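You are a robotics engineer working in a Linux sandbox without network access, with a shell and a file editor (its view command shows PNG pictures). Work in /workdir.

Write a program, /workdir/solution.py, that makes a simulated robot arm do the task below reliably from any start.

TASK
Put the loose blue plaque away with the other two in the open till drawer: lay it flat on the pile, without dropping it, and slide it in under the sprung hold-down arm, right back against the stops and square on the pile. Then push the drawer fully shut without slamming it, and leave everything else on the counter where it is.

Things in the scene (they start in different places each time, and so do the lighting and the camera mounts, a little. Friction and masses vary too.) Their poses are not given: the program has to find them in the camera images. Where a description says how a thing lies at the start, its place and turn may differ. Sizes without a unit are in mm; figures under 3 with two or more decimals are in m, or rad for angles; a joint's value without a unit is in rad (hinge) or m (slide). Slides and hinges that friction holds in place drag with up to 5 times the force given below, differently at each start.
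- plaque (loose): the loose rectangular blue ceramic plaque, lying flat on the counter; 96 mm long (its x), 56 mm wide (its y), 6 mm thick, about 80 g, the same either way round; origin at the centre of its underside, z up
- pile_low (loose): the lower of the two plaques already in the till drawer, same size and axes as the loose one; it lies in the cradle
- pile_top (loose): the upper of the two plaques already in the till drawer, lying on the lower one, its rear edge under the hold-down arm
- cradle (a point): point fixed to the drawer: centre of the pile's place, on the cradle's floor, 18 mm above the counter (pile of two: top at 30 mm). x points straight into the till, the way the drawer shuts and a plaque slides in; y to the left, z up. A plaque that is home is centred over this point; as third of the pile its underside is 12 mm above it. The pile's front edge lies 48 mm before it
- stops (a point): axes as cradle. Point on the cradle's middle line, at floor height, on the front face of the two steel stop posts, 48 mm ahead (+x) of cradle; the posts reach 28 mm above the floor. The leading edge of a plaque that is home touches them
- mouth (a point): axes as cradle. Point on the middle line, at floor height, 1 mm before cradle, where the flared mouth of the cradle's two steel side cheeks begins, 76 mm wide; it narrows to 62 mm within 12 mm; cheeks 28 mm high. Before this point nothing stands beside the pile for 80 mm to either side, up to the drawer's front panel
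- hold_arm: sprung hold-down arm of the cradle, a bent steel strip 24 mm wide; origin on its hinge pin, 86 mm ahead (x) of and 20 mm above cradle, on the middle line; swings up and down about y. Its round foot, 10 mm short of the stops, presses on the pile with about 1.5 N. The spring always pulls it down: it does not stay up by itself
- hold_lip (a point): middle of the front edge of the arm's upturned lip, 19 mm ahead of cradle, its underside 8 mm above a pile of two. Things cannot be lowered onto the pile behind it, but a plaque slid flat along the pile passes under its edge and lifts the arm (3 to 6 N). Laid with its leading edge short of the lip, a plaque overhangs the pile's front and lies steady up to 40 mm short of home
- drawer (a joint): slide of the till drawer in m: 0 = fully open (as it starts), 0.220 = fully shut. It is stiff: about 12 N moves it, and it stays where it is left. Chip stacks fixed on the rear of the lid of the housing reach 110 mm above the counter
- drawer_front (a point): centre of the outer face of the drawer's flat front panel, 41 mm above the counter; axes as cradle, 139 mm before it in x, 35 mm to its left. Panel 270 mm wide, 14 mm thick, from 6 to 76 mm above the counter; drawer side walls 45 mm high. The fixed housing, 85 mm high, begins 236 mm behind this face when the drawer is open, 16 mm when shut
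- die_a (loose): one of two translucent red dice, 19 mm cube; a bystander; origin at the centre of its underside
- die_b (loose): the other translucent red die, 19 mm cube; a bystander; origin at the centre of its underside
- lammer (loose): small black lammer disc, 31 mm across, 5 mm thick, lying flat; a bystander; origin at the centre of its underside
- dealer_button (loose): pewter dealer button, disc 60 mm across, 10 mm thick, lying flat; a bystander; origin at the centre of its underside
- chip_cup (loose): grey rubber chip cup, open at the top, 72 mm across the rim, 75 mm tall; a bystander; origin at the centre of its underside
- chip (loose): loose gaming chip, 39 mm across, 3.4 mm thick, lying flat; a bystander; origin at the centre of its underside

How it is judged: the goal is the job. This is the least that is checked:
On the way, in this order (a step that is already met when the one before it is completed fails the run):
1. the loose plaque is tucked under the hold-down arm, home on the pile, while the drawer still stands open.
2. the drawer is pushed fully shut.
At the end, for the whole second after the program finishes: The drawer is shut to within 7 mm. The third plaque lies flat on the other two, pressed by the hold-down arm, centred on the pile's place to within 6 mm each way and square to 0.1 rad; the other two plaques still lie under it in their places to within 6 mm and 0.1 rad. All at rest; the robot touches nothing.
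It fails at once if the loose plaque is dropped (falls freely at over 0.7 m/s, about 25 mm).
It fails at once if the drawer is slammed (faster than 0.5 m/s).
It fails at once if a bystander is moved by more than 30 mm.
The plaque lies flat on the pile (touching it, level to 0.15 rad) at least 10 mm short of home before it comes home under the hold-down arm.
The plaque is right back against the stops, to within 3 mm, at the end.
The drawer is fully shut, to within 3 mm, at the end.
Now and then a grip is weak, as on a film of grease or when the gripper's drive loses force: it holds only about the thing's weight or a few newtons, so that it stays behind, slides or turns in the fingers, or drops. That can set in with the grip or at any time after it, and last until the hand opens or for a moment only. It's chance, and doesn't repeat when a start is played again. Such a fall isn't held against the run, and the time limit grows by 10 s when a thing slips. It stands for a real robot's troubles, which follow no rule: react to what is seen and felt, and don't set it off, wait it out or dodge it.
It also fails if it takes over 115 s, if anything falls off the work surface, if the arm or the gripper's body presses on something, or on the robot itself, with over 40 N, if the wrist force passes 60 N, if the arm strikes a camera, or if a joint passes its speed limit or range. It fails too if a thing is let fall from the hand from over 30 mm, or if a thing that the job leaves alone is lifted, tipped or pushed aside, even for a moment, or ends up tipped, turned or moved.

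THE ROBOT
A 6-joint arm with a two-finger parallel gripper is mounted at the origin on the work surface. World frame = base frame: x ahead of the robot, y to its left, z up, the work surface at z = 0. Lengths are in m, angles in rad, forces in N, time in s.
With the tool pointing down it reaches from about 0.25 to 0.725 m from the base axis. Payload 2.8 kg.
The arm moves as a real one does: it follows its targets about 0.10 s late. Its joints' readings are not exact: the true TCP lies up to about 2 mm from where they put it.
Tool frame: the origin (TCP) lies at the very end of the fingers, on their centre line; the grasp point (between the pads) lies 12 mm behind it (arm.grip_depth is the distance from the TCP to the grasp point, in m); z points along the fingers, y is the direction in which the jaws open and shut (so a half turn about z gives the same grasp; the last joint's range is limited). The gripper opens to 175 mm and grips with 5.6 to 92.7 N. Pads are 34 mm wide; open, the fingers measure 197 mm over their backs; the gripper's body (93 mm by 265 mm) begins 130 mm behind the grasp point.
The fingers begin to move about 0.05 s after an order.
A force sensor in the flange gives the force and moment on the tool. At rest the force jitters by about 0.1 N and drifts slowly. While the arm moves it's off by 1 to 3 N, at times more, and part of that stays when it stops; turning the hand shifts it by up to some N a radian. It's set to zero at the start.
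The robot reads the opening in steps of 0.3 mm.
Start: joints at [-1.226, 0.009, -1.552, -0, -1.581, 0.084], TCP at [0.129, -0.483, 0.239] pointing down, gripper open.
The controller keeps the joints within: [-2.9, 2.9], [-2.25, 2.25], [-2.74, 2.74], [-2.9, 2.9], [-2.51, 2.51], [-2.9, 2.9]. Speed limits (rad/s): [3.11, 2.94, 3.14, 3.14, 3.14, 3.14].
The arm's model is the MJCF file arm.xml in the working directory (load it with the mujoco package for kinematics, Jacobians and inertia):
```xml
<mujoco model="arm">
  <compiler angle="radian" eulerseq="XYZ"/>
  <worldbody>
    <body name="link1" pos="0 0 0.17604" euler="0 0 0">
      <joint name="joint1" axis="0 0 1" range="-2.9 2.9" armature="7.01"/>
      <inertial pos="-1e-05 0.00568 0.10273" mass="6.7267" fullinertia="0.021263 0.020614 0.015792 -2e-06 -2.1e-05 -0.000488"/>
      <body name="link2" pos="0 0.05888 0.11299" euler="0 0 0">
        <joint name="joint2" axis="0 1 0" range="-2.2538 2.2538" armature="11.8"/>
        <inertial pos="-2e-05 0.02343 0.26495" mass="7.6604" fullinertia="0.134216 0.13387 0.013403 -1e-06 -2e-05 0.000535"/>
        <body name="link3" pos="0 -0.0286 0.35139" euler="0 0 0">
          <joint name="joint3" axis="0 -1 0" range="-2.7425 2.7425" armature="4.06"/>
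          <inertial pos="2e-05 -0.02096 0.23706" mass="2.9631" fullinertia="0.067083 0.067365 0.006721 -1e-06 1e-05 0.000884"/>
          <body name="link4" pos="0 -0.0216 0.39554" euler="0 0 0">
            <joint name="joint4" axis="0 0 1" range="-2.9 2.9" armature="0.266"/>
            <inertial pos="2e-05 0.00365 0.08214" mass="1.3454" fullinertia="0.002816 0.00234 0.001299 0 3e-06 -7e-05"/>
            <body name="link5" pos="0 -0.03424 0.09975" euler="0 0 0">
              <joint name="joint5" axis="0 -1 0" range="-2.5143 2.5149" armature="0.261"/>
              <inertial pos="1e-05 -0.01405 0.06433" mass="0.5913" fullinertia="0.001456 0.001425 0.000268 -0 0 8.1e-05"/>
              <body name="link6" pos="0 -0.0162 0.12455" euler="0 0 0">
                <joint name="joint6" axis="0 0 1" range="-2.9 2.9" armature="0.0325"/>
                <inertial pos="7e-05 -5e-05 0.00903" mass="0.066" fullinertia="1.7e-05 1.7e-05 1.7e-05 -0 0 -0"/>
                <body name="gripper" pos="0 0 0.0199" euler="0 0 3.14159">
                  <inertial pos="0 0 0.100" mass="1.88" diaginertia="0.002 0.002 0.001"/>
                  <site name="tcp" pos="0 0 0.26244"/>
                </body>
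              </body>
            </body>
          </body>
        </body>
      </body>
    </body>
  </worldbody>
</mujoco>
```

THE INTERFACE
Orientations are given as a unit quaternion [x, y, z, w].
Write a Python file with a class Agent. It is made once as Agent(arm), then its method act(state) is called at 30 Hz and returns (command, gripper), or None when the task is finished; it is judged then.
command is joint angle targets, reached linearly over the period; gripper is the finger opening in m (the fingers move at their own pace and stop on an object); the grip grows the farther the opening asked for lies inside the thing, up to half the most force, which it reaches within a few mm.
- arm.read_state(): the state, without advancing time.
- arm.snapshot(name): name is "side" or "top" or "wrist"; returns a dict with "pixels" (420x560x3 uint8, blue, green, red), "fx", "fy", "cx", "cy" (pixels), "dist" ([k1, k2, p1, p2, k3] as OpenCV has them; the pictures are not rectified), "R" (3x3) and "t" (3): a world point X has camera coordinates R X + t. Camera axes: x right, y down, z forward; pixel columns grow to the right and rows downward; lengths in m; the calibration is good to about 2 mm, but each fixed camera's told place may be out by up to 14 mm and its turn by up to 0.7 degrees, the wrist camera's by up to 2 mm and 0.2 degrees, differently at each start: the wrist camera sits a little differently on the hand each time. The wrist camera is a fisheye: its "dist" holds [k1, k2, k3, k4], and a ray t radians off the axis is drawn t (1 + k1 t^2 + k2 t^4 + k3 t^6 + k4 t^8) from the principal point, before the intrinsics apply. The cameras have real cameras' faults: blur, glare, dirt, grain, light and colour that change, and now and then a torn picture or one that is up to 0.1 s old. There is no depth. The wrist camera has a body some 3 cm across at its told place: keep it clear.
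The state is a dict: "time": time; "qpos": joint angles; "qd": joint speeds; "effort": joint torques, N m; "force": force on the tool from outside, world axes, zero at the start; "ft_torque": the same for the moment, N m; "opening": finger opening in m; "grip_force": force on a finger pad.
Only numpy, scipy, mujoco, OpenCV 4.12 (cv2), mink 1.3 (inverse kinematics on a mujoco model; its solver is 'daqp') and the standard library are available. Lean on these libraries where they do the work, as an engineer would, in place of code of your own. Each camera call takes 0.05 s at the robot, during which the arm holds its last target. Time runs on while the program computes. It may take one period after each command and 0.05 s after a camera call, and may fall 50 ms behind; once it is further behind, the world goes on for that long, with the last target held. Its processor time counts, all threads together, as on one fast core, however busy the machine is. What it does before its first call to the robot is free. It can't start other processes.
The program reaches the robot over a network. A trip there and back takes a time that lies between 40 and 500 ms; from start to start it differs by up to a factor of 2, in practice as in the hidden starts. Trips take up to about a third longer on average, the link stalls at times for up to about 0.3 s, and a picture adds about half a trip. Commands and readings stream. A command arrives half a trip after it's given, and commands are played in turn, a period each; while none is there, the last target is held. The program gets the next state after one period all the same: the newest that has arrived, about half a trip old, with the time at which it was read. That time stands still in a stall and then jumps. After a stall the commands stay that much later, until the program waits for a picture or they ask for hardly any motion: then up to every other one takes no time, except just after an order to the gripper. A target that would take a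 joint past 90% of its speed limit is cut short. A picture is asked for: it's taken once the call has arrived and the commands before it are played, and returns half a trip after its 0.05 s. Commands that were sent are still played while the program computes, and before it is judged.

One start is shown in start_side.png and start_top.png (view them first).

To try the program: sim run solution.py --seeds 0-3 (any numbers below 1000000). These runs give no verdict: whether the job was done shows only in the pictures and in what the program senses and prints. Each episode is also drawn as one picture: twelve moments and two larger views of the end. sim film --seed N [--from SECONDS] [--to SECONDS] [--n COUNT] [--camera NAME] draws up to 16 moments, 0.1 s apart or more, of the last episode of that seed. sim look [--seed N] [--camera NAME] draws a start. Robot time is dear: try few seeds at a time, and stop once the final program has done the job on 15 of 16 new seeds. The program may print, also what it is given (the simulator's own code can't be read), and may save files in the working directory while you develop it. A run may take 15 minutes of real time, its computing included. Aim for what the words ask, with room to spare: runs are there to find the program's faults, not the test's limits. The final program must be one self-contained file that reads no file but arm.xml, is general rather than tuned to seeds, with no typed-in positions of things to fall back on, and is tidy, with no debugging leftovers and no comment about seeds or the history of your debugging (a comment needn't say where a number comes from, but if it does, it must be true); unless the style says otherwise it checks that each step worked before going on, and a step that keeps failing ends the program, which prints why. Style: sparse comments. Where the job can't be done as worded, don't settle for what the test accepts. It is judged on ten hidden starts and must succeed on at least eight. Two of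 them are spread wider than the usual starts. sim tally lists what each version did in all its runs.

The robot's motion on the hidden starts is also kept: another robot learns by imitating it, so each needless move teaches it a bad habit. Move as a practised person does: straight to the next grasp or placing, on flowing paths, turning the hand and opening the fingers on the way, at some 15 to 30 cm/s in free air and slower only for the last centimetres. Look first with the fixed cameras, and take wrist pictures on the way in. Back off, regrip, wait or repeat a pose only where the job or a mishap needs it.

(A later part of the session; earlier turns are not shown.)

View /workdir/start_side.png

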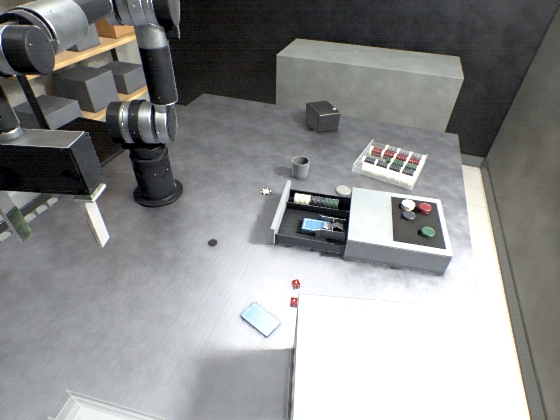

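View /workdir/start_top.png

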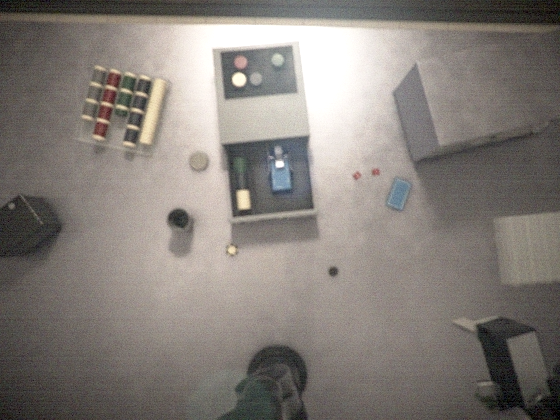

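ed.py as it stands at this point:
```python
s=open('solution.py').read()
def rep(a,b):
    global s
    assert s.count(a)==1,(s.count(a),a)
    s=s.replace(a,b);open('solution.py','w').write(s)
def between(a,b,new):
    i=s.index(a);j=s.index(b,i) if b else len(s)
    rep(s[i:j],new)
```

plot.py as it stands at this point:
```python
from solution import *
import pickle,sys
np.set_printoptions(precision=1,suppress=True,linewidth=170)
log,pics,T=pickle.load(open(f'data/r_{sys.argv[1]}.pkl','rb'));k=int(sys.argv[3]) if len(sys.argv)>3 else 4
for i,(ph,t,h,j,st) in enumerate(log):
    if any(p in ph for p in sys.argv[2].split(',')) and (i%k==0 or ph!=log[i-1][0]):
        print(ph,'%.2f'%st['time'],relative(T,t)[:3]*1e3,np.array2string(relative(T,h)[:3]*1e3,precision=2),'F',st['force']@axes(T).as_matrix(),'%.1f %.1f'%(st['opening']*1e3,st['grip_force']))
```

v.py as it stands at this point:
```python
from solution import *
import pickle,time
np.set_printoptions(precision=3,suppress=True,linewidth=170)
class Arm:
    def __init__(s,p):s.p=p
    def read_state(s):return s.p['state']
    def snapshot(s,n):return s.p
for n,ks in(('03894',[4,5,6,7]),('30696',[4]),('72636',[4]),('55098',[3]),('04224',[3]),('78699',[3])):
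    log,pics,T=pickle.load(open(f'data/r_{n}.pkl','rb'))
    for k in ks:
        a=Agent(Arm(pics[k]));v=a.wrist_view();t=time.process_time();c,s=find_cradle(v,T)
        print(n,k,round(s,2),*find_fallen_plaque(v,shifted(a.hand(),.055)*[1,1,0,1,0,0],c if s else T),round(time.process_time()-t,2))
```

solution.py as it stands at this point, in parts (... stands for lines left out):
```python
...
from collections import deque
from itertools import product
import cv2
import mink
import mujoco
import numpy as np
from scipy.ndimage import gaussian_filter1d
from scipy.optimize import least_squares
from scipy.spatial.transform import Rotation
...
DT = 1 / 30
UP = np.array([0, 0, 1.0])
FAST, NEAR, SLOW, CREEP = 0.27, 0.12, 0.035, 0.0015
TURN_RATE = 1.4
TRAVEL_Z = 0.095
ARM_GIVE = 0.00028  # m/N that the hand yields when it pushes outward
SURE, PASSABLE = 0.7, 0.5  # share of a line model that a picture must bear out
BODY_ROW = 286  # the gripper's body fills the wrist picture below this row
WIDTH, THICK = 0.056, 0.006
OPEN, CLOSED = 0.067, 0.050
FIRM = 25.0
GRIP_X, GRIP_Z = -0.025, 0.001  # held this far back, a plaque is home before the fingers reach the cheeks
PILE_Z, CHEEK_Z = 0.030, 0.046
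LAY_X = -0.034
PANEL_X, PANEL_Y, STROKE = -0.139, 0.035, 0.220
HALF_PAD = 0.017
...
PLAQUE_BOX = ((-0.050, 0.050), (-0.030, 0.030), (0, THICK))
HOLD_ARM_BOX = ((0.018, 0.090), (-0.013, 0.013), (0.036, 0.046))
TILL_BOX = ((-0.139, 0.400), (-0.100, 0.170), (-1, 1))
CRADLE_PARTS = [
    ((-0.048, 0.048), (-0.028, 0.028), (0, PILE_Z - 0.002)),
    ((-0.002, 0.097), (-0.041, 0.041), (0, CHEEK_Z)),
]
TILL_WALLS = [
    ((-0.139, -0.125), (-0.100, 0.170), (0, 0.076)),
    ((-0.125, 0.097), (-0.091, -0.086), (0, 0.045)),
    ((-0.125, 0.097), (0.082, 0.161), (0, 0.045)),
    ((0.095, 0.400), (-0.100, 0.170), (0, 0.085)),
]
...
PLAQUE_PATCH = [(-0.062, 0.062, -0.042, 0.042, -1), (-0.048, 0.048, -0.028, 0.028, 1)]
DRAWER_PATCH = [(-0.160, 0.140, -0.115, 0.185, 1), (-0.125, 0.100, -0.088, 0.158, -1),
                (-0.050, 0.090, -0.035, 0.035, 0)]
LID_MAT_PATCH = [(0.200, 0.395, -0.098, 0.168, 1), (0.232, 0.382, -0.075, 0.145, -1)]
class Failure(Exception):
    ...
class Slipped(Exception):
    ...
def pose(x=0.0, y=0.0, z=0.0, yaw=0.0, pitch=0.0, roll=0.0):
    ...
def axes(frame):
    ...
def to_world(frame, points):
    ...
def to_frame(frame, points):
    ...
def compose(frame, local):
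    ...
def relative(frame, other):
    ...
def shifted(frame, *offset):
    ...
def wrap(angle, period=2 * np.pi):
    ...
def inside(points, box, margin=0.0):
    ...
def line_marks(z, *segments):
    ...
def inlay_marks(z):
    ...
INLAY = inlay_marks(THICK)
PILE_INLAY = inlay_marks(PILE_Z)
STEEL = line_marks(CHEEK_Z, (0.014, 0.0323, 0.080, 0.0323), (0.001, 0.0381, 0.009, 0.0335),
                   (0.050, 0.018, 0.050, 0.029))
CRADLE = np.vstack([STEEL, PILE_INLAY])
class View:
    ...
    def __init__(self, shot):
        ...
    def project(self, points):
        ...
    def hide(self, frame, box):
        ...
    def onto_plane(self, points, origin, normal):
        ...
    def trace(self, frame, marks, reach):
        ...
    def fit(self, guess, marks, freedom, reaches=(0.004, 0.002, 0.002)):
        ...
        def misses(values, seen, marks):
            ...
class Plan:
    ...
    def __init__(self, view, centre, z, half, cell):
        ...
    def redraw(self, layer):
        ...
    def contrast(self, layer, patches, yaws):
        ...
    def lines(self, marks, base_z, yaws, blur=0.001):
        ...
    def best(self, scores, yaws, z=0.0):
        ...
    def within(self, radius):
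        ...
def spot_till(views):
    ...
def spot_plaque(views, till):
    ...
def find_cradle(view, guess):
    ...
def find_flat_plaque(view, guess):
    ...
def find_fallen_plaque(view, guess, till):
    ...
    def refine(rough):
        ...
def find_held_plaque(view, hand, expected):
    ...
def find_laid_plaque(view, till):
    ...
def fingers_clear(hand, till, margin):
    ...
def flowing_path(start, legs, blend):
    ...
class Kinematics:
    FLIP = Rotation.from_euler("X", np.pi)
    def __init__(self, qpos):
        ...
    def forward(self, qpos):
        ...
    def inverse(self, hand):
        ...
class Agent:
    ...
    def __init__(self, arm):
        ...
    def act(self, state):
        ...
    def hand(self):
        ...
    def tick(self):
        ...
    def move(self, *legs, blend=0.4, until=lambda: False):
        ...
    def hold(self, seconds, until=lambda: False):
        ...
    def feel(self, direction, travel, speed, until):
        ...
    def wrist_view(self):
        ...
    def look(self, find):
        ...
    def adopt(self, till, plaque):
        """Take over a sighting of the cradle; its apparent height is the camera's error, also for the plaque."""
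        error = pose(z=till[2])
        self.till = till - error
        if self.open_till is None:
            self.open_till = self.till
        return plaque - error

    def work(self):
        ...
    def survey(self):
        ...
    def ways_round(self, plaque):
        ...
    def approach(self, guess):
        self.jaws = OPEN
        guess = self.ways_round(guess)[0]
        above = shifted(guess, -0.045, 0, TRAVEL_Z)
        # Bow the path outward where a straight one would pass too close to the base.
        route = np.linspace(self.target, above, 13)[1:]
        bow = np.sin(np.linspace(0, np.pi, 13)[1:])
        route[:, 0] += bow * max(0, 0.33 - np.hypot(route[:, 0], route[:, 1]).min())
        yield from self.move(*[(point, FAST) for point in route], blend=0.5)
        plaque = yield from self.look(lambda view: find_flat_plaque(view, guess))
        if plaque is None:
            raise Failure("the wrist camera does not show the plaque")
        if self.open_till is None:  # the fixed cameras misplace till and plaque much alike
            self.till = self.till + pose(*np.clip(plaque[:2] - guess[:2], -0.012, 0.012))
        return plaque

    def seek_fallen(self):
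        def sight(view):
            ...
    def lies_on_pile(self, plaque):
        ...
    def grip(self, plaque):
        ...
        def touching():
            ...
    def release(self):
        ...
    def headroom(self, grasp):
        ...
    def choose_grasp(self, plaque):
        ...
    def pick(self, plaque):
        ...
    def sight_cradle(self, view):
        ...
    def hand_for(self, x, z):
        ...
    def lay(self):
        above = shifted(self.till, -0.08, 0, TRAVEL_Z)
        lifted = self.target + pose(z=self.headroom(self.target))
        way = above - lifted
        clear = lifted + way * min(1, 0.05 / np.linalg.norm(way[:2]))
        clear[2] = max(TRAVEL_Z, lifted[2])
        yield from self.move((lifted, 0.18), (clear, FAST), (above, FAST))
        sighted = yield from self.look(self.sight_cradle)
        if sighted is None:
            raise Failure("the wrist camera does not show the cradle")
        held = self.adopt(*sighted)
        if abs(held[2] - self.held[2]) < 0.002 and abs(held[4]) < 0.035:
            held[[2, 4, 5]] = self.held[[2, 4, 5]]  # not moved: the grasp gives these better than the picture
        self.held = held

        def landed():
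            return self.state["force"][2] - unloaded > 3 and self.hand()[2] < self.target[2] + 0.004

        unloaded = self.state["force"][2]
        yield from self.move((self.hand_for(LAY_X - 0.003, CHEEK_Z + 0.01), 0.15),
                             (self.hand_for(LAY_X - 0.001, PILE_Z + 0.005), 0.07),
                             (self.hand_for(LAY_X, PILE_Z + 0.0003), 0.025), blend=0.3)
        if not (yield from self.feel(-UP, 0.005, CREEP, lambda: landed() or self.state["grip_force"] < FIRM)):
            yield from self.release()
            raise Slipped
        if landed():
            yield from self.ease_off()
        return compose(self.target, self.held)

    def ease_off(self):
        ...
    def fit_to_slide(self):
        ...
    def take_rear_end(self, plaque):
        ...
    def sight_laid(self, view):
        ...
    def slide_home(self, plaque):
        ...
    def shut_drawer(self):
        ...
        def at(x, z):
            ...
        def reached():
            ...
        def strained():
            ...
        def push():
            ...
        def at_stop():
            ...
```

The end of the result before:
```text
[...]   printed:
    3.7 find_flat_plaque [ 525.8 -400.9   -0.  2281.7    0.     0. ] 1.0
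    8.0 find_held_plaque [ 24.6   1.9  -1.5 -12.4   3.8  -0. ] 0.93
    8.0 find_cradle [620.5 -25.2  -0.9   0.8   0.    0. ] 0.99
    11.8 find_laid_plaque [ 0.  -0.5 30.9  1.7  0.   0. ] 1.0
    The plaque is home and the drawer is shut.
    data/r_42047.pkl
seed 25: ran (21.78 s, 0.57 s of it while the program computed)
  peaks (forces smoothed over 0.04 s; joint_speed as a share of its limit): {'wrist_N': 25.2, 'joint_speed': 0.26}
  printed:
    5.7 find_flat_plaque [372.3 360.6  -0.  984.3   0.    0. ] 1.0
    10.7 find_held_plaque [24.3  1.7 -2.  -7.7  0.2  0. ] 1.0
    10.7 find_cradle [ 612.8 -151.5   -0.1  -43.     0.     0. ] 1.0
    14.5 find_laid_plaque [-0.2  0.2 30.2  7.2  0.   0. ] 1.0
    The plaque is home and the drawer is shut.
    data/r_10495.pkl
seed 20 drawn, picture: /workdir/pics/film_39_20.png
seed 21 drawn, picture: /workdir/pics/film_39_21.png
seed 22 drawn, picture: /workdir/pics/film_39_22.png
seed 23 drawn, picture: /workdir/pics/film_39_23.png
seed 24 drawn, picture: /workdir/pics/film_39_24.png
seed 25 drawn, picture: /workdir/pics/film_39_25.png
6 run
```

```bash
cd /workdir; python - <<'E'
from ed import rep,between
rep('''        if self.open_till is None:
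            self.open_till = self.till
        return plaque - error''','''        return plaque - error''')
rep('''        held = self.adopt(*sighted)
''','''        held = self.adopt(*sighted)
        if self.open_till is None:
            self.open_till = self.till
''')
E
cat > stat.py <<'E'
from solution import *
import pickle,sys
np.set_printoptions(precision=1,suppress=True,linewidth=170)
for n in sys.argv[1:]:
    log,pics,T=pickle.load(open(f'data/r_{n}.pkl','rb'))
    ph=np.array([l[0] for l in log]);H=np.array([relative(T,l[2])[:3] for l in log])*1e3;F=np.array([l[4]['force']@axes(T).as_matrix() for l in log])
    m=lambda p:np.char.startswith(ph,p)
    f0=F[m('lay/feel')][:8].mean(0);sl=m('slide')&(H[:,0]>-55)&(H[:,0]<-30)
    sh=m('shut');i=np.where(sh)[0];j=i[np.argmin(H[i,0])];over=[k for k in i if k<j and -158<H[k,0]<-106]
    pk=F[m('pick')];
    print(n,'pick dF %.1f'%np.abs(pk-pk[0]).max(),'slide F',(F[sl]-f0).mean(0),'Fx min %.1f Fz min %.1f'%((F[m('slide')]-f0)[:,0].min(),(F[sl]-f0)[:,2].min()),'over panel z %.0f'%H[over,2].min(),'push',(F[sh&(H[:,0]>0)&(H[:,0]<50)]-F[i[3]]).mean(0),'end %.1f'%H[sh,0].max(),'feel',m('lay/feel').sum(),m('shut_drawer/feel').sum(),'pics',len(pics))
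E
mv stat.py stats_.py; python stats_.py 33551 17253 01898 75328 42047 10495; python plot.py 17253 lay/feel,slide 3; sim film --seed 21 --from 10.5 --to 19.5 --n 16 --camera wrist
```

```text
33551 pick dF 3.0 slide F [-4.5 -0.2 10.5] Fx min -9.2 Fz min 8.5 over panel z 95 push [-10.3   3.6   0. ] end 64.7 feel 18 21 pics 5
17253 pick dF 3.0 slide F [-5.8  0.  11. ] Fx min -10.0 Fz min 8.7 over panel z 95 push [-13.3   1.9   0.2] end 63.8 feel 23 18 pics 5
01898 pick dF 2.7 slide F [-6.   0.3 11.1] Fx min -10.8 Fz min 8.3 over panel z 95 push [-12.8  11.3   0.5] end 64.9 feel 21 24 pics 5
75328 pick dF 2.4 slide F [-6.2  0.  13.4] Fx min -10.7 Fz min 10.9 over panel z 96 push [-12.    2.4   0.2] end 65.1 feel 16 28 pics 5
42047 pick dF 2.8 slide F [-6.1 -0.2 10.9] Fx min -8.4 Fz min 8.6 over panel z 95 push [-10.2  -2.2  -0.7] end 62.7 feel 10 9 pics 5
10495 pick dF 2.1 slide F [-0.5  0.3 -4. ] Fx min -8.8 Fz min -5.1 over panel z 95 push [-11.8  10.5   0.2] end 65.0 feel 6 28 pics 5
lay/feel 10.27 [-58.1  -0.9  31.2] [-59.35  -0.33  46.93] F [-0.1 -0.1 -0.3] 55.4 46.3
lay/feel 10.29 [-58.1  -0.9  31.2] [-58.61  -0.33  45.82] F [ 0.6  1.  -0.4] 55.4 46.3
lay/feel 10.40 [-58.1  -0.9  31. ] [-57.69  -0.44  40.09] F [-0.5  1.  -0. ] 55.4 46.3
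lay/feel 10.50 [-58.1  -0.9  30.9] [-58.03  -0.62  35.32] F [-0.7 -0.8 -1.9] 55.4 46.3
lay/feel 10.60 [-58.1  -0.9  30.7] [-57.93  -0.73  32.69] F [-0.2  0.8 -1.2] 55.4 46.3
lay/feel 10.69 [-58.1  -0.9  30.6] [-57.82  -0.78  31.76] F [-0.4  0.8 -0.7] 55.4 46.3
lay/feel 10.80 [-58.1  -0.9  30.4] [-57.79  -0.79  31.61] F [-0.5  0.9  0.2] 55.4 46.3
lay/feel 10.90 [-58.1  -0.9  30.3] [-57.82  -0.8   31.49] F [-0.5  0.6  0.2] 55.4 46.3
lay/feel 11.00 [-58.1  -0.9  30.1] [-57.82  -0.8   31.44] F [-1.3  0.6  2. ] 55.4 46.3
slide_home/move 11.17 [-58.   -0.9  31.9] [-57.83  -0.82  31.31] F [-2.   1.8  7.1] 55.4 46.3
slide_home/move 11.20 [-57.8  -0.9  31.9] [-57.83  -0.82  31.3 ] F [-2.3  1.9  7.6] 55.4 46.3
slide_home/move 11.30 [-55.   -0.9  32. ] [-57.83  -0.82  31.28] F [-2.4  2.3  8.6] 55.4 46.3
slide_home/move 11.40 [-50.6  -0.9  32. ] [-57.82  -0.82  31.26] F [-2.9  2.3  9.9] 55.4 46.3
slide_home/move 11.50 [-46.1  -0.9  32.1] [-57.83  -0.82  31.25] F [-3.   2.2 10.8] 55.4 46.3
slide_home/move 11.60 [-41.6  -0.9  32.2] [-57.83  -0.82  31.24] F [-3.2  2.2 11. ] 55.4 46.3
slide_home/move 11.70 [-37.1  -0.9  32.3] [-57.83  -0.82  31.25] F [-3.   2.1 10.7] 55.4 46.3
slide_home/move 11.79 [-32.6  -0.9  32.4] [-56.96  -0.97  31.27] F [-3.7 -0.1  9.4] 55.4 46.3
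slide_home/move 11.90 [-28.4  -0.9  32.5] [-52.9   -1.14  31.3 ] F [-4.4  0.1  8.1] 55.4 46.3
slide_home/move 12.00 [-26.   -0.9  32.5] [-48.41  -1.25  31.31] F [-4.6  0.6 10.2] 55.4 46.3
slide_home/move 12.10 [-24.4  -0.9  32.6] [-44.76  -1.35  31.3 ] F [-7.2  0.2 12.3] 55.4 46.4
slide_home/move 12.19 [-23.   -0.9  32.6] [-40.7   -1.36  31.31] F [-7.5  1.4 11.1] 55.4 46.4
slide_home/move 12.30 [-22.2  -0.9  32.6] [-36.05  -1.37  31.31] F [-7.7  0.1 10.9] 55.4 46.3
slide_home/hold 12.40 [-22.1  -0.9  32.6] [-31.06  -1.3   31.33] F [-4.8  0.7  8.7] 55.4 46.4
slide_home/hold 12.50 [-22.1  -0.9  32.6] [-27.81  -1.32  31.31] F [-5.6  0.4 11.3] 55.4 46.4
slide_home/release/hold 12.53 [-22.1  -0.9  32.6] [-27.11  -1.33  31.32] F [-5.5  0.1 11. ] 55.4 46.4
slide_home/release/hold 12.60 [-22.1  -0.9  32.6] [-26.    -1.32  31.33] F [-5.2  0.2  9.4] 55.4 46.4
slide_home/release/hold 12.70 [-22.1  -0.9  32.6] [-24.53  -1.31  31.33] F [-6.   0.9  8. ] 55.4 46.4
slide_home/look/hold 12.72 [-22.1  -0.9  32.6] [-24.47  -1.31  31.32] F [-8.4  1.8 10.5] 55.4 46.4
slide_home/look/hold 12.80 [-22.1  -0.9  32.6] [-24.46  -1.32  31.3 ] F [-9.8  2.2 12.3] 55.4 46.4
slide_home/look 12.87 [-22.1  -0.9  32.6] [-22.23  -1.21  32.29] F [-10.3   1.7  12.7] 55.4 46.4
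picture: /workdir/pics/part_1_21.png
```

```bash
cd /workdir; python plot.py 10495 lay,slide 2 | tail -48; echo;  python plot.py 42047 lay/feel,shut_drawer/feel 1; python plot.py 42047 shut 2 | tail -12
```

View /workdir/pics/part_1_21.png

```text
lay/move 11.08 [-68.8   3.4  70.6] [-83.05  13.45  95.06] F [-0.6  0.5 -0.7] 54.3 46.4
lay/move 11.15 [-64.6   0.5  62.8] [-83.08  13.43  94.99] F [-0.8  0.7 -0.1] 54.3 46.3
lay/move 11.20 [-61.8  -1.4  56.2] [-83.04  13.41  95.  ] F [-0.8  0.9 -0.2] 54.3 46.3
lay/move 11.28 [-60.4  -2.1  50.9] [-82.92  13.23  94.7 ] F [-0.8  1.3  0.2] 54.3 46.3
lay/move 11.35 [-59.9  -2.1  46.1] [-82.45  12.47  92.86] F [-1.9  1.   1.4] 54.3 46.3
lay/move 11.42 [-59.5  -2.1  41.6] [-78.92  10.37  88.11] F [-1.3  1.1  3. ] 54.3 46.3
lay/move 11.48 [-59.   -2.1  37.7] [-74.21   7.28  80.49] F [-0.3 -0.6  1.1] 54.3 46.3
lay/move 11.55 [-58.7  -2.1  34.9] [-69.87   3.88  71.44] F [ 0.8 -0.6  0.2] 54.3 46.3
lay/move 11.62 [-58.3  -2.1  33.1] [-66.16   0.83  62.66] F [0.6 0.1 0.7] 54.3 46.3
lay/move 11.68 [-58.1  -2.1  32. ] [-63.34  -1.29  55.22] F [ 0.5 -0.4 -0.3] 54.3 46.3
lay/move 11.75 [-58.   -2.1  31.4] [-61.63  -2.23  49.72] F [-0.7 -0.1  0. ] 54.3 46.4
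lay/move 11.81 [-57.9  -2.1  31.3] [-59.64  -2.57  46.92] F [-0.2  0.2  1.7] 54.3 46.3
lay/feel 11.88 [-57.9  -2.1  31.2] [-57.85  -2.84  43.54] F [-0.9 -0.1  2.5] 54.3 46.4
lay/feel 11.95 [-57.9  -2.1  31.1] [-57.66  -2.88  40.02] F [-1.5  0.1  4.2] 54.5 46.4
lay/feel 12.02 [-57.9  -2.1  31. ] [-57.81  -2.86  36.85] F [-2.7 -0.3  5.2] 54.5 46.3
lay/ease_off/move 12.07 [-57.9  -2.1  31.3] [-57.83  -2.86  34.81] F [-2.6  0.2  5.8] 54.5 46.4
lay/ease_off/move 12.15 [-57.9  -2.1  33.3] [-57.72  -2.88  33.1 ] F [-2.6  0.5  6.1] 54.8 46.4
lay/ease_off/move 12.22 [-57.9  -2.1  35.1] [-57.71  -2.88  32.88] F [-4.4  2.2 21. ] 54.8 46.4
slide_home/move 12.28 [-57.9  -2.1  35.3] [-57.71  -2.88  32.87] F [-4.5  2.1 21.2] 54.8 46.4
slide_home/move 12.34 [-57.1  -2.1  35.3] [-57.71  -2.88  32.87] F [-4.8  2.  21.1] 54.8 46.4
slide_home/move 12.42 [-54.9  -2.1  35.4] [-57.71  -2.88  32.87] F [-4.4  1.9 21.1] 54.8 46.4
slide_home/move 12.47 [-51.9  -2.2  35.4] [-57.71  -2.88  32.87] F [-4.6  2.  21.4] 54.8 46.4
slide_home/move 12.55 [-48.9  -2.2  35.5] [-57.71  -2.88  32.88] F [-4.6  2.1 21.6] 54.8 46.4
slide_home/move 12.61 [-45.9  -2.2  35.5] [-57.71  -2.88  32.88] F [-4.7  2.  20.9] 54.8 46.4
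slide_home/move 12.68 [-42.9  -2.2  35.6] [-57.72  -2.87  32.97] F [-2.4  1.2 11.6] 54.8 46.4
slide_home/move 12.75 [-39.9  -2.2  35.7] [-57.72  -2.87  33.01] F [-1.9  0.9  6.6] 54.8 46.4
slide_home/move 12.82 [-36.9  -2.2  35.7] [-57.25  -2.93  33.58] F [-1.9  0.2  4. ] 54.8 46.4
slide_home/move 12.88 [-33.9  -2.2  35.8] [-55.34  -3.23  34.41] F [-1.2 -0.3  2. ] 54.8 46.3
slide_home/move 12.95 [-31.   -2.2  35.8] [-52.38  -3.49  34.9 ] F [-0.9 -0.3  0.1] 54.5 46.3
slide_home/move 13.02 [-28.3  -2.2  35.9] [-49.22  -3.4   34.97] F [-0.7 -0.4 -0.4] 54.5 46.4
slide_home/move 13.08 [-26.4  -2.2  35.9] [-46.72  -3.06  34.85] F [-3.5 -0.1  1. ] 54.5 46.4
slide_home/move 13.14 [-25.3  -2.2  35.9] [-44.3   -2.78  34.82] F [-3.1 -0.1  0.4] 54.8 46.3
slide_home/move 13.21 [-24.3  -2.2  36. ] [-41.2   -2.55  34.96] F [-2.8  0.3  0.5] 54.8 46.4
slide_home/move 13.28 [-23.3  -2.2  36. ] [-37.73  -2.35  35.16] F [-2.7  0.7  0.6] 54.5 46.3
slide_home/move 13.35 [-22.4  -2.2  36. ] [-34.62  -2.23  35.31] F [-2.5 -0.2 -0.1] 54.5 46.3
slide_home/move 13.42 [-22.   -2.2  36. ] [-31.11  -2.21  35.53] F [-1.6 -0.  -0.2] 54.5 46.3
slide_home/move 13.47 [-21.9  -2.2  36. ] [-28.63  -2.17  35.62] F [-1.6  0.7 -1. ] 54.5 46.3
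slide_home/hold 13.52 [-21.9  -2.2  36. ] [-27.25  -2.14  35.61] F [-1.1  0.  -0.8] 54.5 46.3
slide_home/hold 13.55 [-21.9  -2.2  36. ] [-26.41  -2.13  35.57] F [-1.8  0.2 -0.8] 54.5 46.3
slide_home/hold 13.62 [-21.9  -2.2  36. ] [-25.27  -2.1   35.57] F [-1.7 -0.1 -0.7] 54.5 46.3
slide_home/release/hold 13.65 [-21.9  -2.2  36. ] [-24.87  -2.09  35.62] F [-2.7 -0.   0.2] 54.5 46.3
slide_home/release/hold 13.67 [-21.9  -2.2  36. ] [-24.86  -2.07  35.63] F [-4.1 -0.1 -0.5] 54.5 46.3
slide_home/release/hold 13.75 [-21.9  -2.2  36. ] [-24.79  -2.    35.63] F [-7.2  0.2  0.2] 54.5 46.3
slide_home/release/hold 13.82 [-21.9  -2.2  36. ] [-24.75  -1.97  35.51] F [-9.2  0.5  0.4] 54.5 46.4
slide_home/look/hold 13.84 [-21.9  -2.2  36. ] [-24.75  -1.96  35.45] F [-9.5  0.4  0.7] 54.5 46.4
slide_home/look/hold 13.88 [-21.9  -2.2  36. ] [-24.75  -1.96  35.36] F [-10.3   1.2   0.8] 54.5 46.4
slide_home/look/hold 13.94 [-21.9  -2.2  36. ] [-24.76  -1.98  35.31] F [-10.5   1.    1.4] 54.5 46.4
slide_home/look 13.97 [-21.9  -2.2  36. ] [-21.73  -2.17  36.3 ] F [-10.7   1.1   1. ] 54.5 46.4

lay/feel 9.20 [-58.2  -2.6  31.3] [-57.79  -2.26  40.43] F [ 1.2 -1.5 -0.7] 55.4 46.2
lay/feel 9.24 [-58.2  -2.6  31.2] [-57.91  -2.32  38.22] F [ 0.5 -1.  -1.1] 55.4 46.2
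lay/feel 9.28 [-58.2  -2.6  31.2] [-58.05  -2.37  36.62] F [ 0.3 -1.1 -0.7] 55.4 46.2
lay/feel 9.31 [-58.2  -2.6  31.1] [-58.13  -2.41  35.27] F [ 0.3 -1.2 -1.5] 55.4 46.2
lay/feel 9.34 [-58.2  -2.6  31.1] [-58.15  -2.45  34.17] F [ 0.2 -1.1 -1.4] 55.4 46.2
lay/feel 9.37 [-58.2  -2.6  31. ] [-58.12  -2.48  33.5 ] F [-0.3 -1.4 -0.9] 55.4 46.2
lay/feel 9.41 [-58.2  -2.6  30.9] [-58.04  -2.51  32.66] F [ 0.1 -1.6 -0.1] 55.4 46.2
lay/feel 9.44 [-58.2  -2.6  30.9] [-57.99  -2.53  32.2 ] F [ 0.1 -1.5 -0.4] 55.4 46.2
lay/feel 9.47 [-58.2  -2.6  30.8] [-57.95  -2.54  31.89] F [ 0.  -1.6 -0.4] 55.4 46.2
lay/feel 9.51 [-58.2  -2.6  30.8] [-57.93  -2.55  31.73] F [ 0.1 -1.6  0.2] 55.4 46.2
shut_drawer/feel 15.57 [67.1 35.  56.2] [60.54 36.12 54.29] F [-12.3  -4.1  -0.7] 67.0 6.1
shut_drawer/feel 15.60 [67.3 35.  56.2] [61.23 36.12 54.29] F [-11.5  -4.4  -0.7] 67.0 6.1
shut_drawer/feel 15.63 [67.4 35.  56.2] [61.9  36.12 54.29] F [-11.7  -4.7  -0.7] 67.0 6.0
shut_drawer/feel 15.67 [67.6 35.  56.2] [62.51 36.12 54.28] F [-11.4  -4.4  -0.5] 67.0 6.0
shut_drawer/feel 15.70 [67.8 35.  56.2] [62.68 36.12 54.29] F [-14.8  -3.7   1.7] 67.0 7.5
shut_drawer/feel 15.73 [67.9 35.  56.2] [62.67 36.12 54.3 ] F [-15.7  -3.9   1.8] 67.0 8.0
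shut_drawer/feel 15.77 [68.1 35.  56.2] [62.66 36.12 54.3 ] F [-15.9  -4.1   2.4] 67.0 8.2
shut_drawer/feel 15.80 [68.3 35.  56.2] [62.65 36.12 54.3 ] F [-16.6  -4.2   2.5] 67.0 8.4
shut_drawer/feel 15.82 [68.4 35.  56.2] [62.65 36.12 54.31] F [-16.7  -4.2   2.5] 67.0 8.5
shut_drawer/move 15.93 [68.  35.  56.3] [62.65 36.12 54.32] F [-17.   -4.2   1.7] 67.0 8.5
shut_drawer/move 16.00 [66.5 35.  56.5] [62.64 36.12 54.33] F [-18.1  -4.6   2.4] 67.0 9.0
shut_drawer/move 16.07 [63.2 35.  57. ] [62.63 36.11 54.33] F [-19.1  -4.4   3.4] 67.0 9.6
shut_drawer/move 16.13 [58.1 35.  57.8] [62.62 36.11 54.34] F [-20.5  -5.    4.4] 67.0 10.2
shut_drawer/move 16.19 [51.9 35.  59.5] [62.62 36.11 54.35] F [-20.9  -4.9   4.5] 67.0 10.7
shut_drawer/move 16.27 [45.3 35.  63.2] [62.61 36.11 54.35] F [-21.2  -4.7   5.3] 67.0 10.7
shut_drawer/move 16.33 [38.8 35.  69.7] [62.6  36.11 54.34] F [-20.7  -4.5   6.6] 67.0 10.4
shut_drawer/move 16.40 [32.6 35.  78.1] [62.57 36.1  54.31] F [-9.7 -3.6  3.8] 67.0 4.9
shut_drawer/move 16.47 [27.7 35.  86.2] [62.45 36.13 54.39] F [ 2.4 -1.8 -0.9] 67.0 0.0
shut_drawer/move 16.53 [24.5 35.  91.8] [58.92 35.85 55.29] F [ 1.4 -1.9 -0.2] 67.0 0.0
shut_drawer/move 16.59 [23.  35.  94.3] [53.21 35.41 57.1 ] F [ 0.3 -2.3 -1. ] 67.0 0.0
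shut_drawer/move 16.67 [22.7 35.  95. ] [45.71 34.82 61.52] F [-0.7 -1.5 -0.6] 67.0 0.0
```

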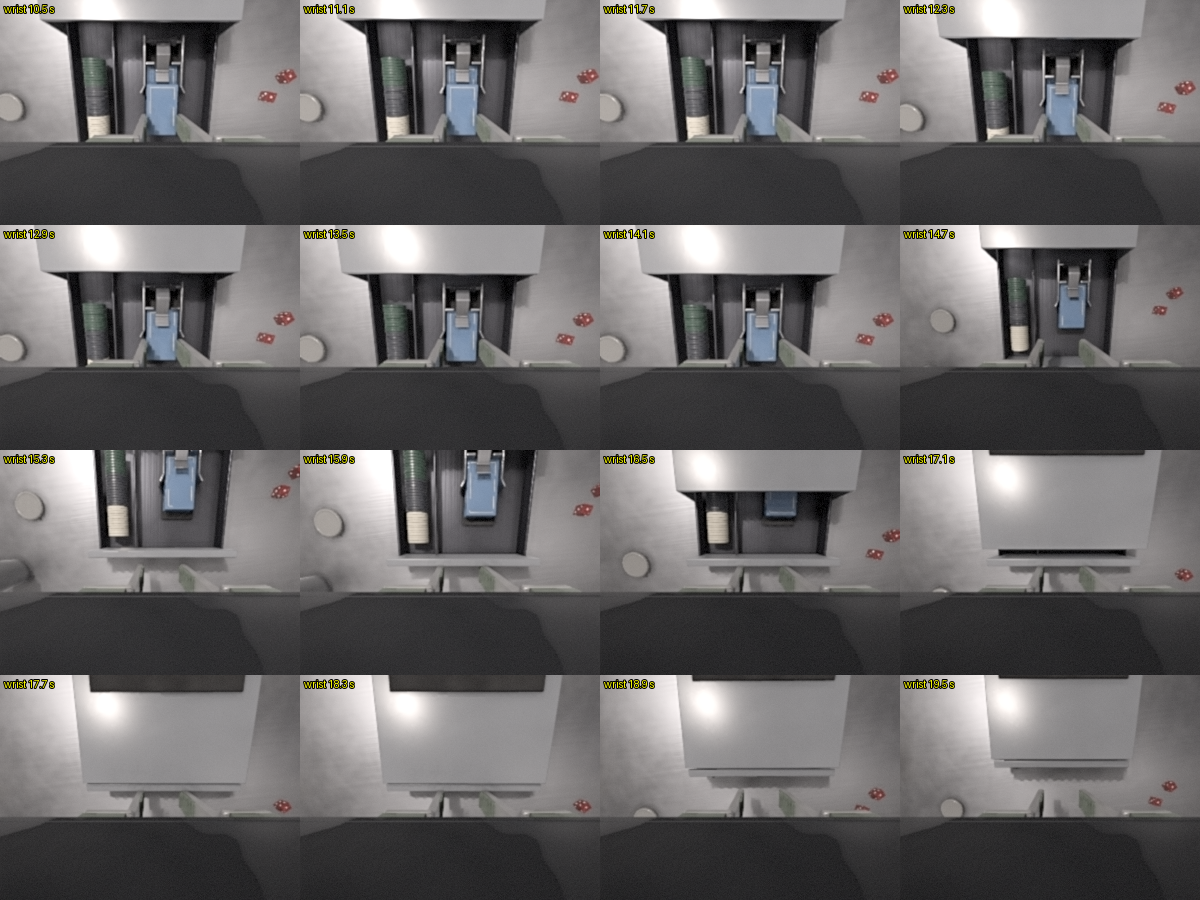

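```bash
cd /workdir; python plot.py 10495 grip,lay 2 | head -64; python plot.py 42047 lay/ease,slide 2 | head -12
```

```text
pick/grip/hold 6.83 [-274.3  479.9    1. ] [-272.72  480.92   22.22] F [-0.6  0.9  1.6] 67.0 0.0
pick/grip/hold 6.91 [-274.3  479.9    1. ] [-273.16  480.72   14.43] F [-0.4  0.2  0.5] 67.0 0.0
pick/grip/hold 6.97 [-274.3  479.9    1. ] [-273.73  480.25    8.64] F [0.1 0.9 0.4] 67.0 0.0
pick/grip/hold 7.04 [-274.3  479.9    1. ] [-274.07  480.      4.77] F [ 0.4 -1.1  0.4] 67.0 0.0
pick/grip/hold 7.11 [-274.3  479.9    1. ] [-274.13  480.04    2.68] F [-0.4  0.8  0.9] 67.0 0.0
pick/grip/hold 7.17 [-274.3  479.9    1. ] [-274.08  480.17    1.87] F [0.3 0.8 1. ] 67.0 0.0
pick/grip/hold 7.24 [-274.3  479.9    1. ] [-274.02  480.31    1.6 ] F [0.4 0.9 2.1] 67.0 0.0
pick/grip/hold 7.31 [-274.3  479.9    1. ] [-274.    480.36    1.59] F [0.  1.4 1.4] 58.3 0.8
lay/move 7.37 [-274.3  479.9    1. ] [-274.02  480.36    1.57] F [0.4 1.1 2.8] 55.4 46.3
lay/move 7.44 [-274.3  479.9    1.8] [-274.02  480.36    1.57] F [0.5 1.1 3. ] 55.4 46.3
lay/move 7.51 [-274.3  479.9    4.6] [-274.02  480.36    1.57] F [0.8 1.  3.6] 55.4 46.3
lay/move 7.58 [-274.3  479.9   10.6] [-274.02  480.35    1.56] F [0.3 0.9 5. ] 55.4 46.3
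lay/move 7.64 [-274.2  479.5   19.8] [-274.02  480.36    1.55] F [0.3 1.  7.8] 55.4 46.3
lay/move 7.70 [-273.4  477.6   31.3] [-274.02  480.35    1.54] F [-0.2  0.6  9.6] 55.4 46.3
lay/move 7.77 [-271.5  473.    43.7] [-274.02  480.35    1.54] F [-0.2  0.8  9.8] 55.4 46.3
lay/move 7.83 [-268.3  465.3   56.6] [-274.02  480.35    1.54] F [-0.1  1.1  9.3] 55.4 46.3
lay/move 7.91 [-264.1  455.1   69.3] [-274.02  480.36    1.54] F [-0.4  0.9  9.4] 55.4 46.3
lay/move 7.97 [-259.2  443.2   80.5] [-274.62  479.63    1.9 ] F [ 1.2  1.4 -1.6] 55.4 46.3
lay/move 8.04 [-253.8  429.8   88.6] [-276.43  477.42    5.52] F [ 0.5 -0.4 -2.4] 55.4 46.3
lay/move 8.11 [-247.7  415.    93.2] [-276.73  477.07   14.45] F [ 0.5  0.  -1.2] 55.4 46.3
lay/move 8.17 [-241.1  399.    94.8] [-276.02  477.29   25.13] F [-0.3  1.5 -0.5] 55.4 46.3
lay/move 8.24 [-234.3  382.4   95. ] [-274.02  474.3    39.83] F [0.2 1.5 0.5] 55.4 46.3
lay/move 8.31 [-227.5  365.8   95. ] [-271.1   467.65   52.9 ] F [0.8 2.8 0.3] 55.4 46.3
lay/move 8.38 [-220.7  349.1   95. ] [-266.97  458.1    65.71] F [-0.1  1.4 -0.4] 55.4 46.3
lay/move 8.43 [-213.8  332.4   95. ] [-262.5   448.2    76.02] F [-0.9  1.3  1.6] 55.4 46.3
lay/move 8.50 [-207.   315.8   95. ] [-255.99  436.22   86.29] F [-0.3  1.5  0.5] 55.4 46.3
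lay/move 8.57 [-200.2  299.1   95. ] [-247.89  421.     93.68] F [1.3 2.7 1.2] 55.4 46.3
lay/move 8.64 [-193.4  282.5   95. ] [-241.24  405.12   95.96] F [-1.1  1.6  2.1] 55.4 46.3
lay/move 8.71 [-186.5  265.8   95. ] [-234.7   388.2    96.13] F [-0.2  1.   1.2] 55.4 46.3
lay/move 8.77 [-179.7  249.2   95. ] [-228.86  373.28   95.85] F [0.8 0.8 0.2] 55.4 46.3
lay/move 8.84 [-172.9  232.5   95. ] [-221.15  354.29   95.63] F [ 0.8  0.9 -1.8] 55.4 46.3
lay/move 8.89 [-166.   215.9   95. ] [-215.93  341.74   95.61] F [ 0.7  0.2 -1. ] 55.4 46.3
lay/move 8.97 [-159.2  199.2   95. ] [-207.2   320.88   95.64] F [-0.5  0.7 -1.4] 55.4 46.3
lay/move 9.04 [-152.4  182.6   95. ] [-200.23  304.2    95.66] F [ 0.3 -0.5 -0.1] 55.4 46.3
lay/move 9.11 [-145.6  165.9   95. ] [-193.46  287.41   95.67] F [ 0.6  0.4 -2.2] 55.4 46.3
lay/move 9.18 [-138.7  149.2   95. ] [-187.31  270.38   95.59] F [-0.9  0.5 -1. ] 55.4 46.3
lay/move 9.24 [-131.9  132.6   95. ] [-180.87  253.53   95.63] F [-0.9  1.4 -0.6] 55.4 46.3
lay/move 9.30 [-125.1  115.9   95. ] [-174.91  238.94   95.76] F [ 0.   0.4 -1.2] 55.4 46.3
lay/move 9.38 [-118.2   99.3   95. ] [-167.21  220.2    95.85] F [ 0.7  0.6 -1. ] 55.4 46.3
lay/move 9.44 [-111.4   82.6   95. ] [-160.43  203.53   95.85] F [ 0.6 -0.2  0.1] 55.4 46.3
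lay/move 9.51 [-104.6   66.    95. ] [-153.64  186.88   95.85] F [-0.2  0.9 -0.6] 55.4 46.3
lay/move 9.57 [-97.9  49.6  95. ] [-146.81  170.24   95.85] F [-0.7  0.3 -1.3] 55.4 46.3
lay/move 9.64 [-91.8  34.8  95. ] [-139.91  153.62   95.87] F [-1.7  0.5 -1. ] 55.4 46.3
lay/move 9.71 [-87.1  23.4  95. ] [-132.92  137.     95.89] F [-0.9 -0.5 -0.4] 55.4 46.3
lay/move 9.77 [-84.4  16.7  95. ] [-126.72  122.47   95.91] F [-0.9 -0.5 -2.2] 55.4 46.3
lay/move 9.84 [-83.2  13.9  95. ] [-118.59  103.78   95.94] F [-1.   1.1 -1.5] 55.4 46.3
lay/move 9.91 [-83.   13.4  95. ] [-111.55   87.14   95.97] F [ 0.4  1.3 -0.6] 55.4 46.3
lay/look/hold 9.97 [-83.   13.4  95. ] [-104.69   70.51   95.98] F [-0.1 -0.5 -0.3] 55.4 46.3
lay/look/hold 10.04 [-83.   13.4  95. ] [-97.92  54.15  95.96] F [-0.6 -0.3 -0.3] 55.4 46.3
lay/look 10.11 [-83.   13.4  95. ] [-82.87  14.41  95.31] F [ 0.4  0.1 -0.9] 55.4 46.3
lay/move 10.78 [-83.   13.3  94.9] [-82.8   14.02  95.46] F [-0.2  0.6 -0.3] 55.6 19.3
lay/move 10.81 [-82.7  13.2  94.6] [-82.78  13.93  95.5 ] F [-0.3  0.8  0. ] 55.9 10.4
lay/move 10.88 [-81.3  12.1  92. ] [-82.84  13.72  95.5 ] F [-0.8  0.7  0.5] 54.3 46.4
lay/move 10.95 [-78.    9.8  86.4] [-82.93  13.59  95.33] F [-0.3  0.6 -0.5] 54.3 46.3
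lay/move 11.02 [-73.5   6.7  78.7] [-83.01  13.5   95.18] F [-0.7  0.6 -0.4] 54.3 46.4
lay/move 11.08 [-68.8   3.4  70.6] [-83.05  13.45  95.06] F [-0.6  0.5 -0.7] 54.3 46.4
lay/move 11.15 [-64.6   0.5  62.8] [-83.08  13.43  94.99] F [-0.8  0.7 -0.1] 54.3 46.3
lay/move 11.20 [-61.8  -1.4  56.2] [-83.04  13.41  95.  ] F [-0.8  0.9 -0.2] 54.3 46.3
lay/move 11.28 [-60.4  -2.1  50.9] [-82.92  13.23  94.7 ] F [-0.8  1.3  0.2] 54.3 46.3
lay/move 11.35 [-59.9  -2.1  46.1] [-82.45  12.47  92.86] F [-1.9  1.   1.4] 54.3 46.3
lay/move 11.42 [-59.5  -2.1  41.6] [-78.92  10.37  88.11] F [-1.3  1.1  3. ] 54.3 46.3
lay/move 11.48 [-59.   -2.1  37.7] [-74.21   7.28  80.49] F [-0.3 -0.6  1.1] 54.3 46.3
lay/move 11.55 [-58.7  -2.1  34.9] [-69.87   3.88  71.44] F [ 0.8 -0.6  0.2] 54.3 46.3
lay/move 11.62 [-58.3  -2.1  33.1] [-66.16   0.83  62.66] F [0.6 0.1 0.7] 54.3 46.3
lay/ease_off/move 9.54 [-58.2  -2.6  31.1] [-57.94  -2.55  31.71] F [-0.1 -1.5  2. ] 55.4 46.2
lay/ease_off/move 9.61 [-58.2  -2.6  32.1] [-57.94  -2.56  31.7 ] F [-0.3 -1.3  1.7] 55.4 46.2
slide_home/move 9.68 [-58.2  -2.6  32.2] [-57.91  -2.56  31.7 ] F [-0.5 -1.3  2.5] 55.4 46.2
slide_home/move 9.74 [-57.4  -2.6  32.2] [-57.91  -2.56  31.66] F [-1.2 -1.2  5.3] 55.4 46.2
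slide_home/move 9.81 [-55.2  -2.6  32.3] [-57.92  -2.56  31.64] F [-1.7 -1.2  6.5] 55.4 46.2
slide_home/move 9.88 [-52.2  -2.6  32.3] [-57.92  -2.56  31.63] F [-2.1 -0.9  7. ] 55.4 46.2
slide_home/move 9.94 [-49.2  -2.6  32.4] [-57.92  -2.56  31.63] F [-1.8 -0.8  7.1] 55.4 46.2
slide_home/move 10.01 [-46.2  -2.6  32.4] [-57.92  -2.56  31.63] F [-1.6 -1.   7. ] 55.4 46.2
slide_home/move 10.07 [-43.2  -2.6  32.5] [-57.92  -2.56  31.63] F [-1.6 -1.3  7. ] 55.4 46.2
slide_home/move 10.14 [-40.2  -2.6  32.6] [-57.64  -2.58  31.58] F [-5.  -1.  10.6] 55.4 46.2
slide_home/move 10.21 [-37.2  -2.6  32.6] [-55.56  -2.59  31.64] F [-3.9 -1.5  7.8] 55.4 46.2
slide_home/move 10.28 [-34.2  -2.6  32.7] [-52.67  -2.64  31.63] F [-3.4 -0.7  8.8] 55.4 46.2
```

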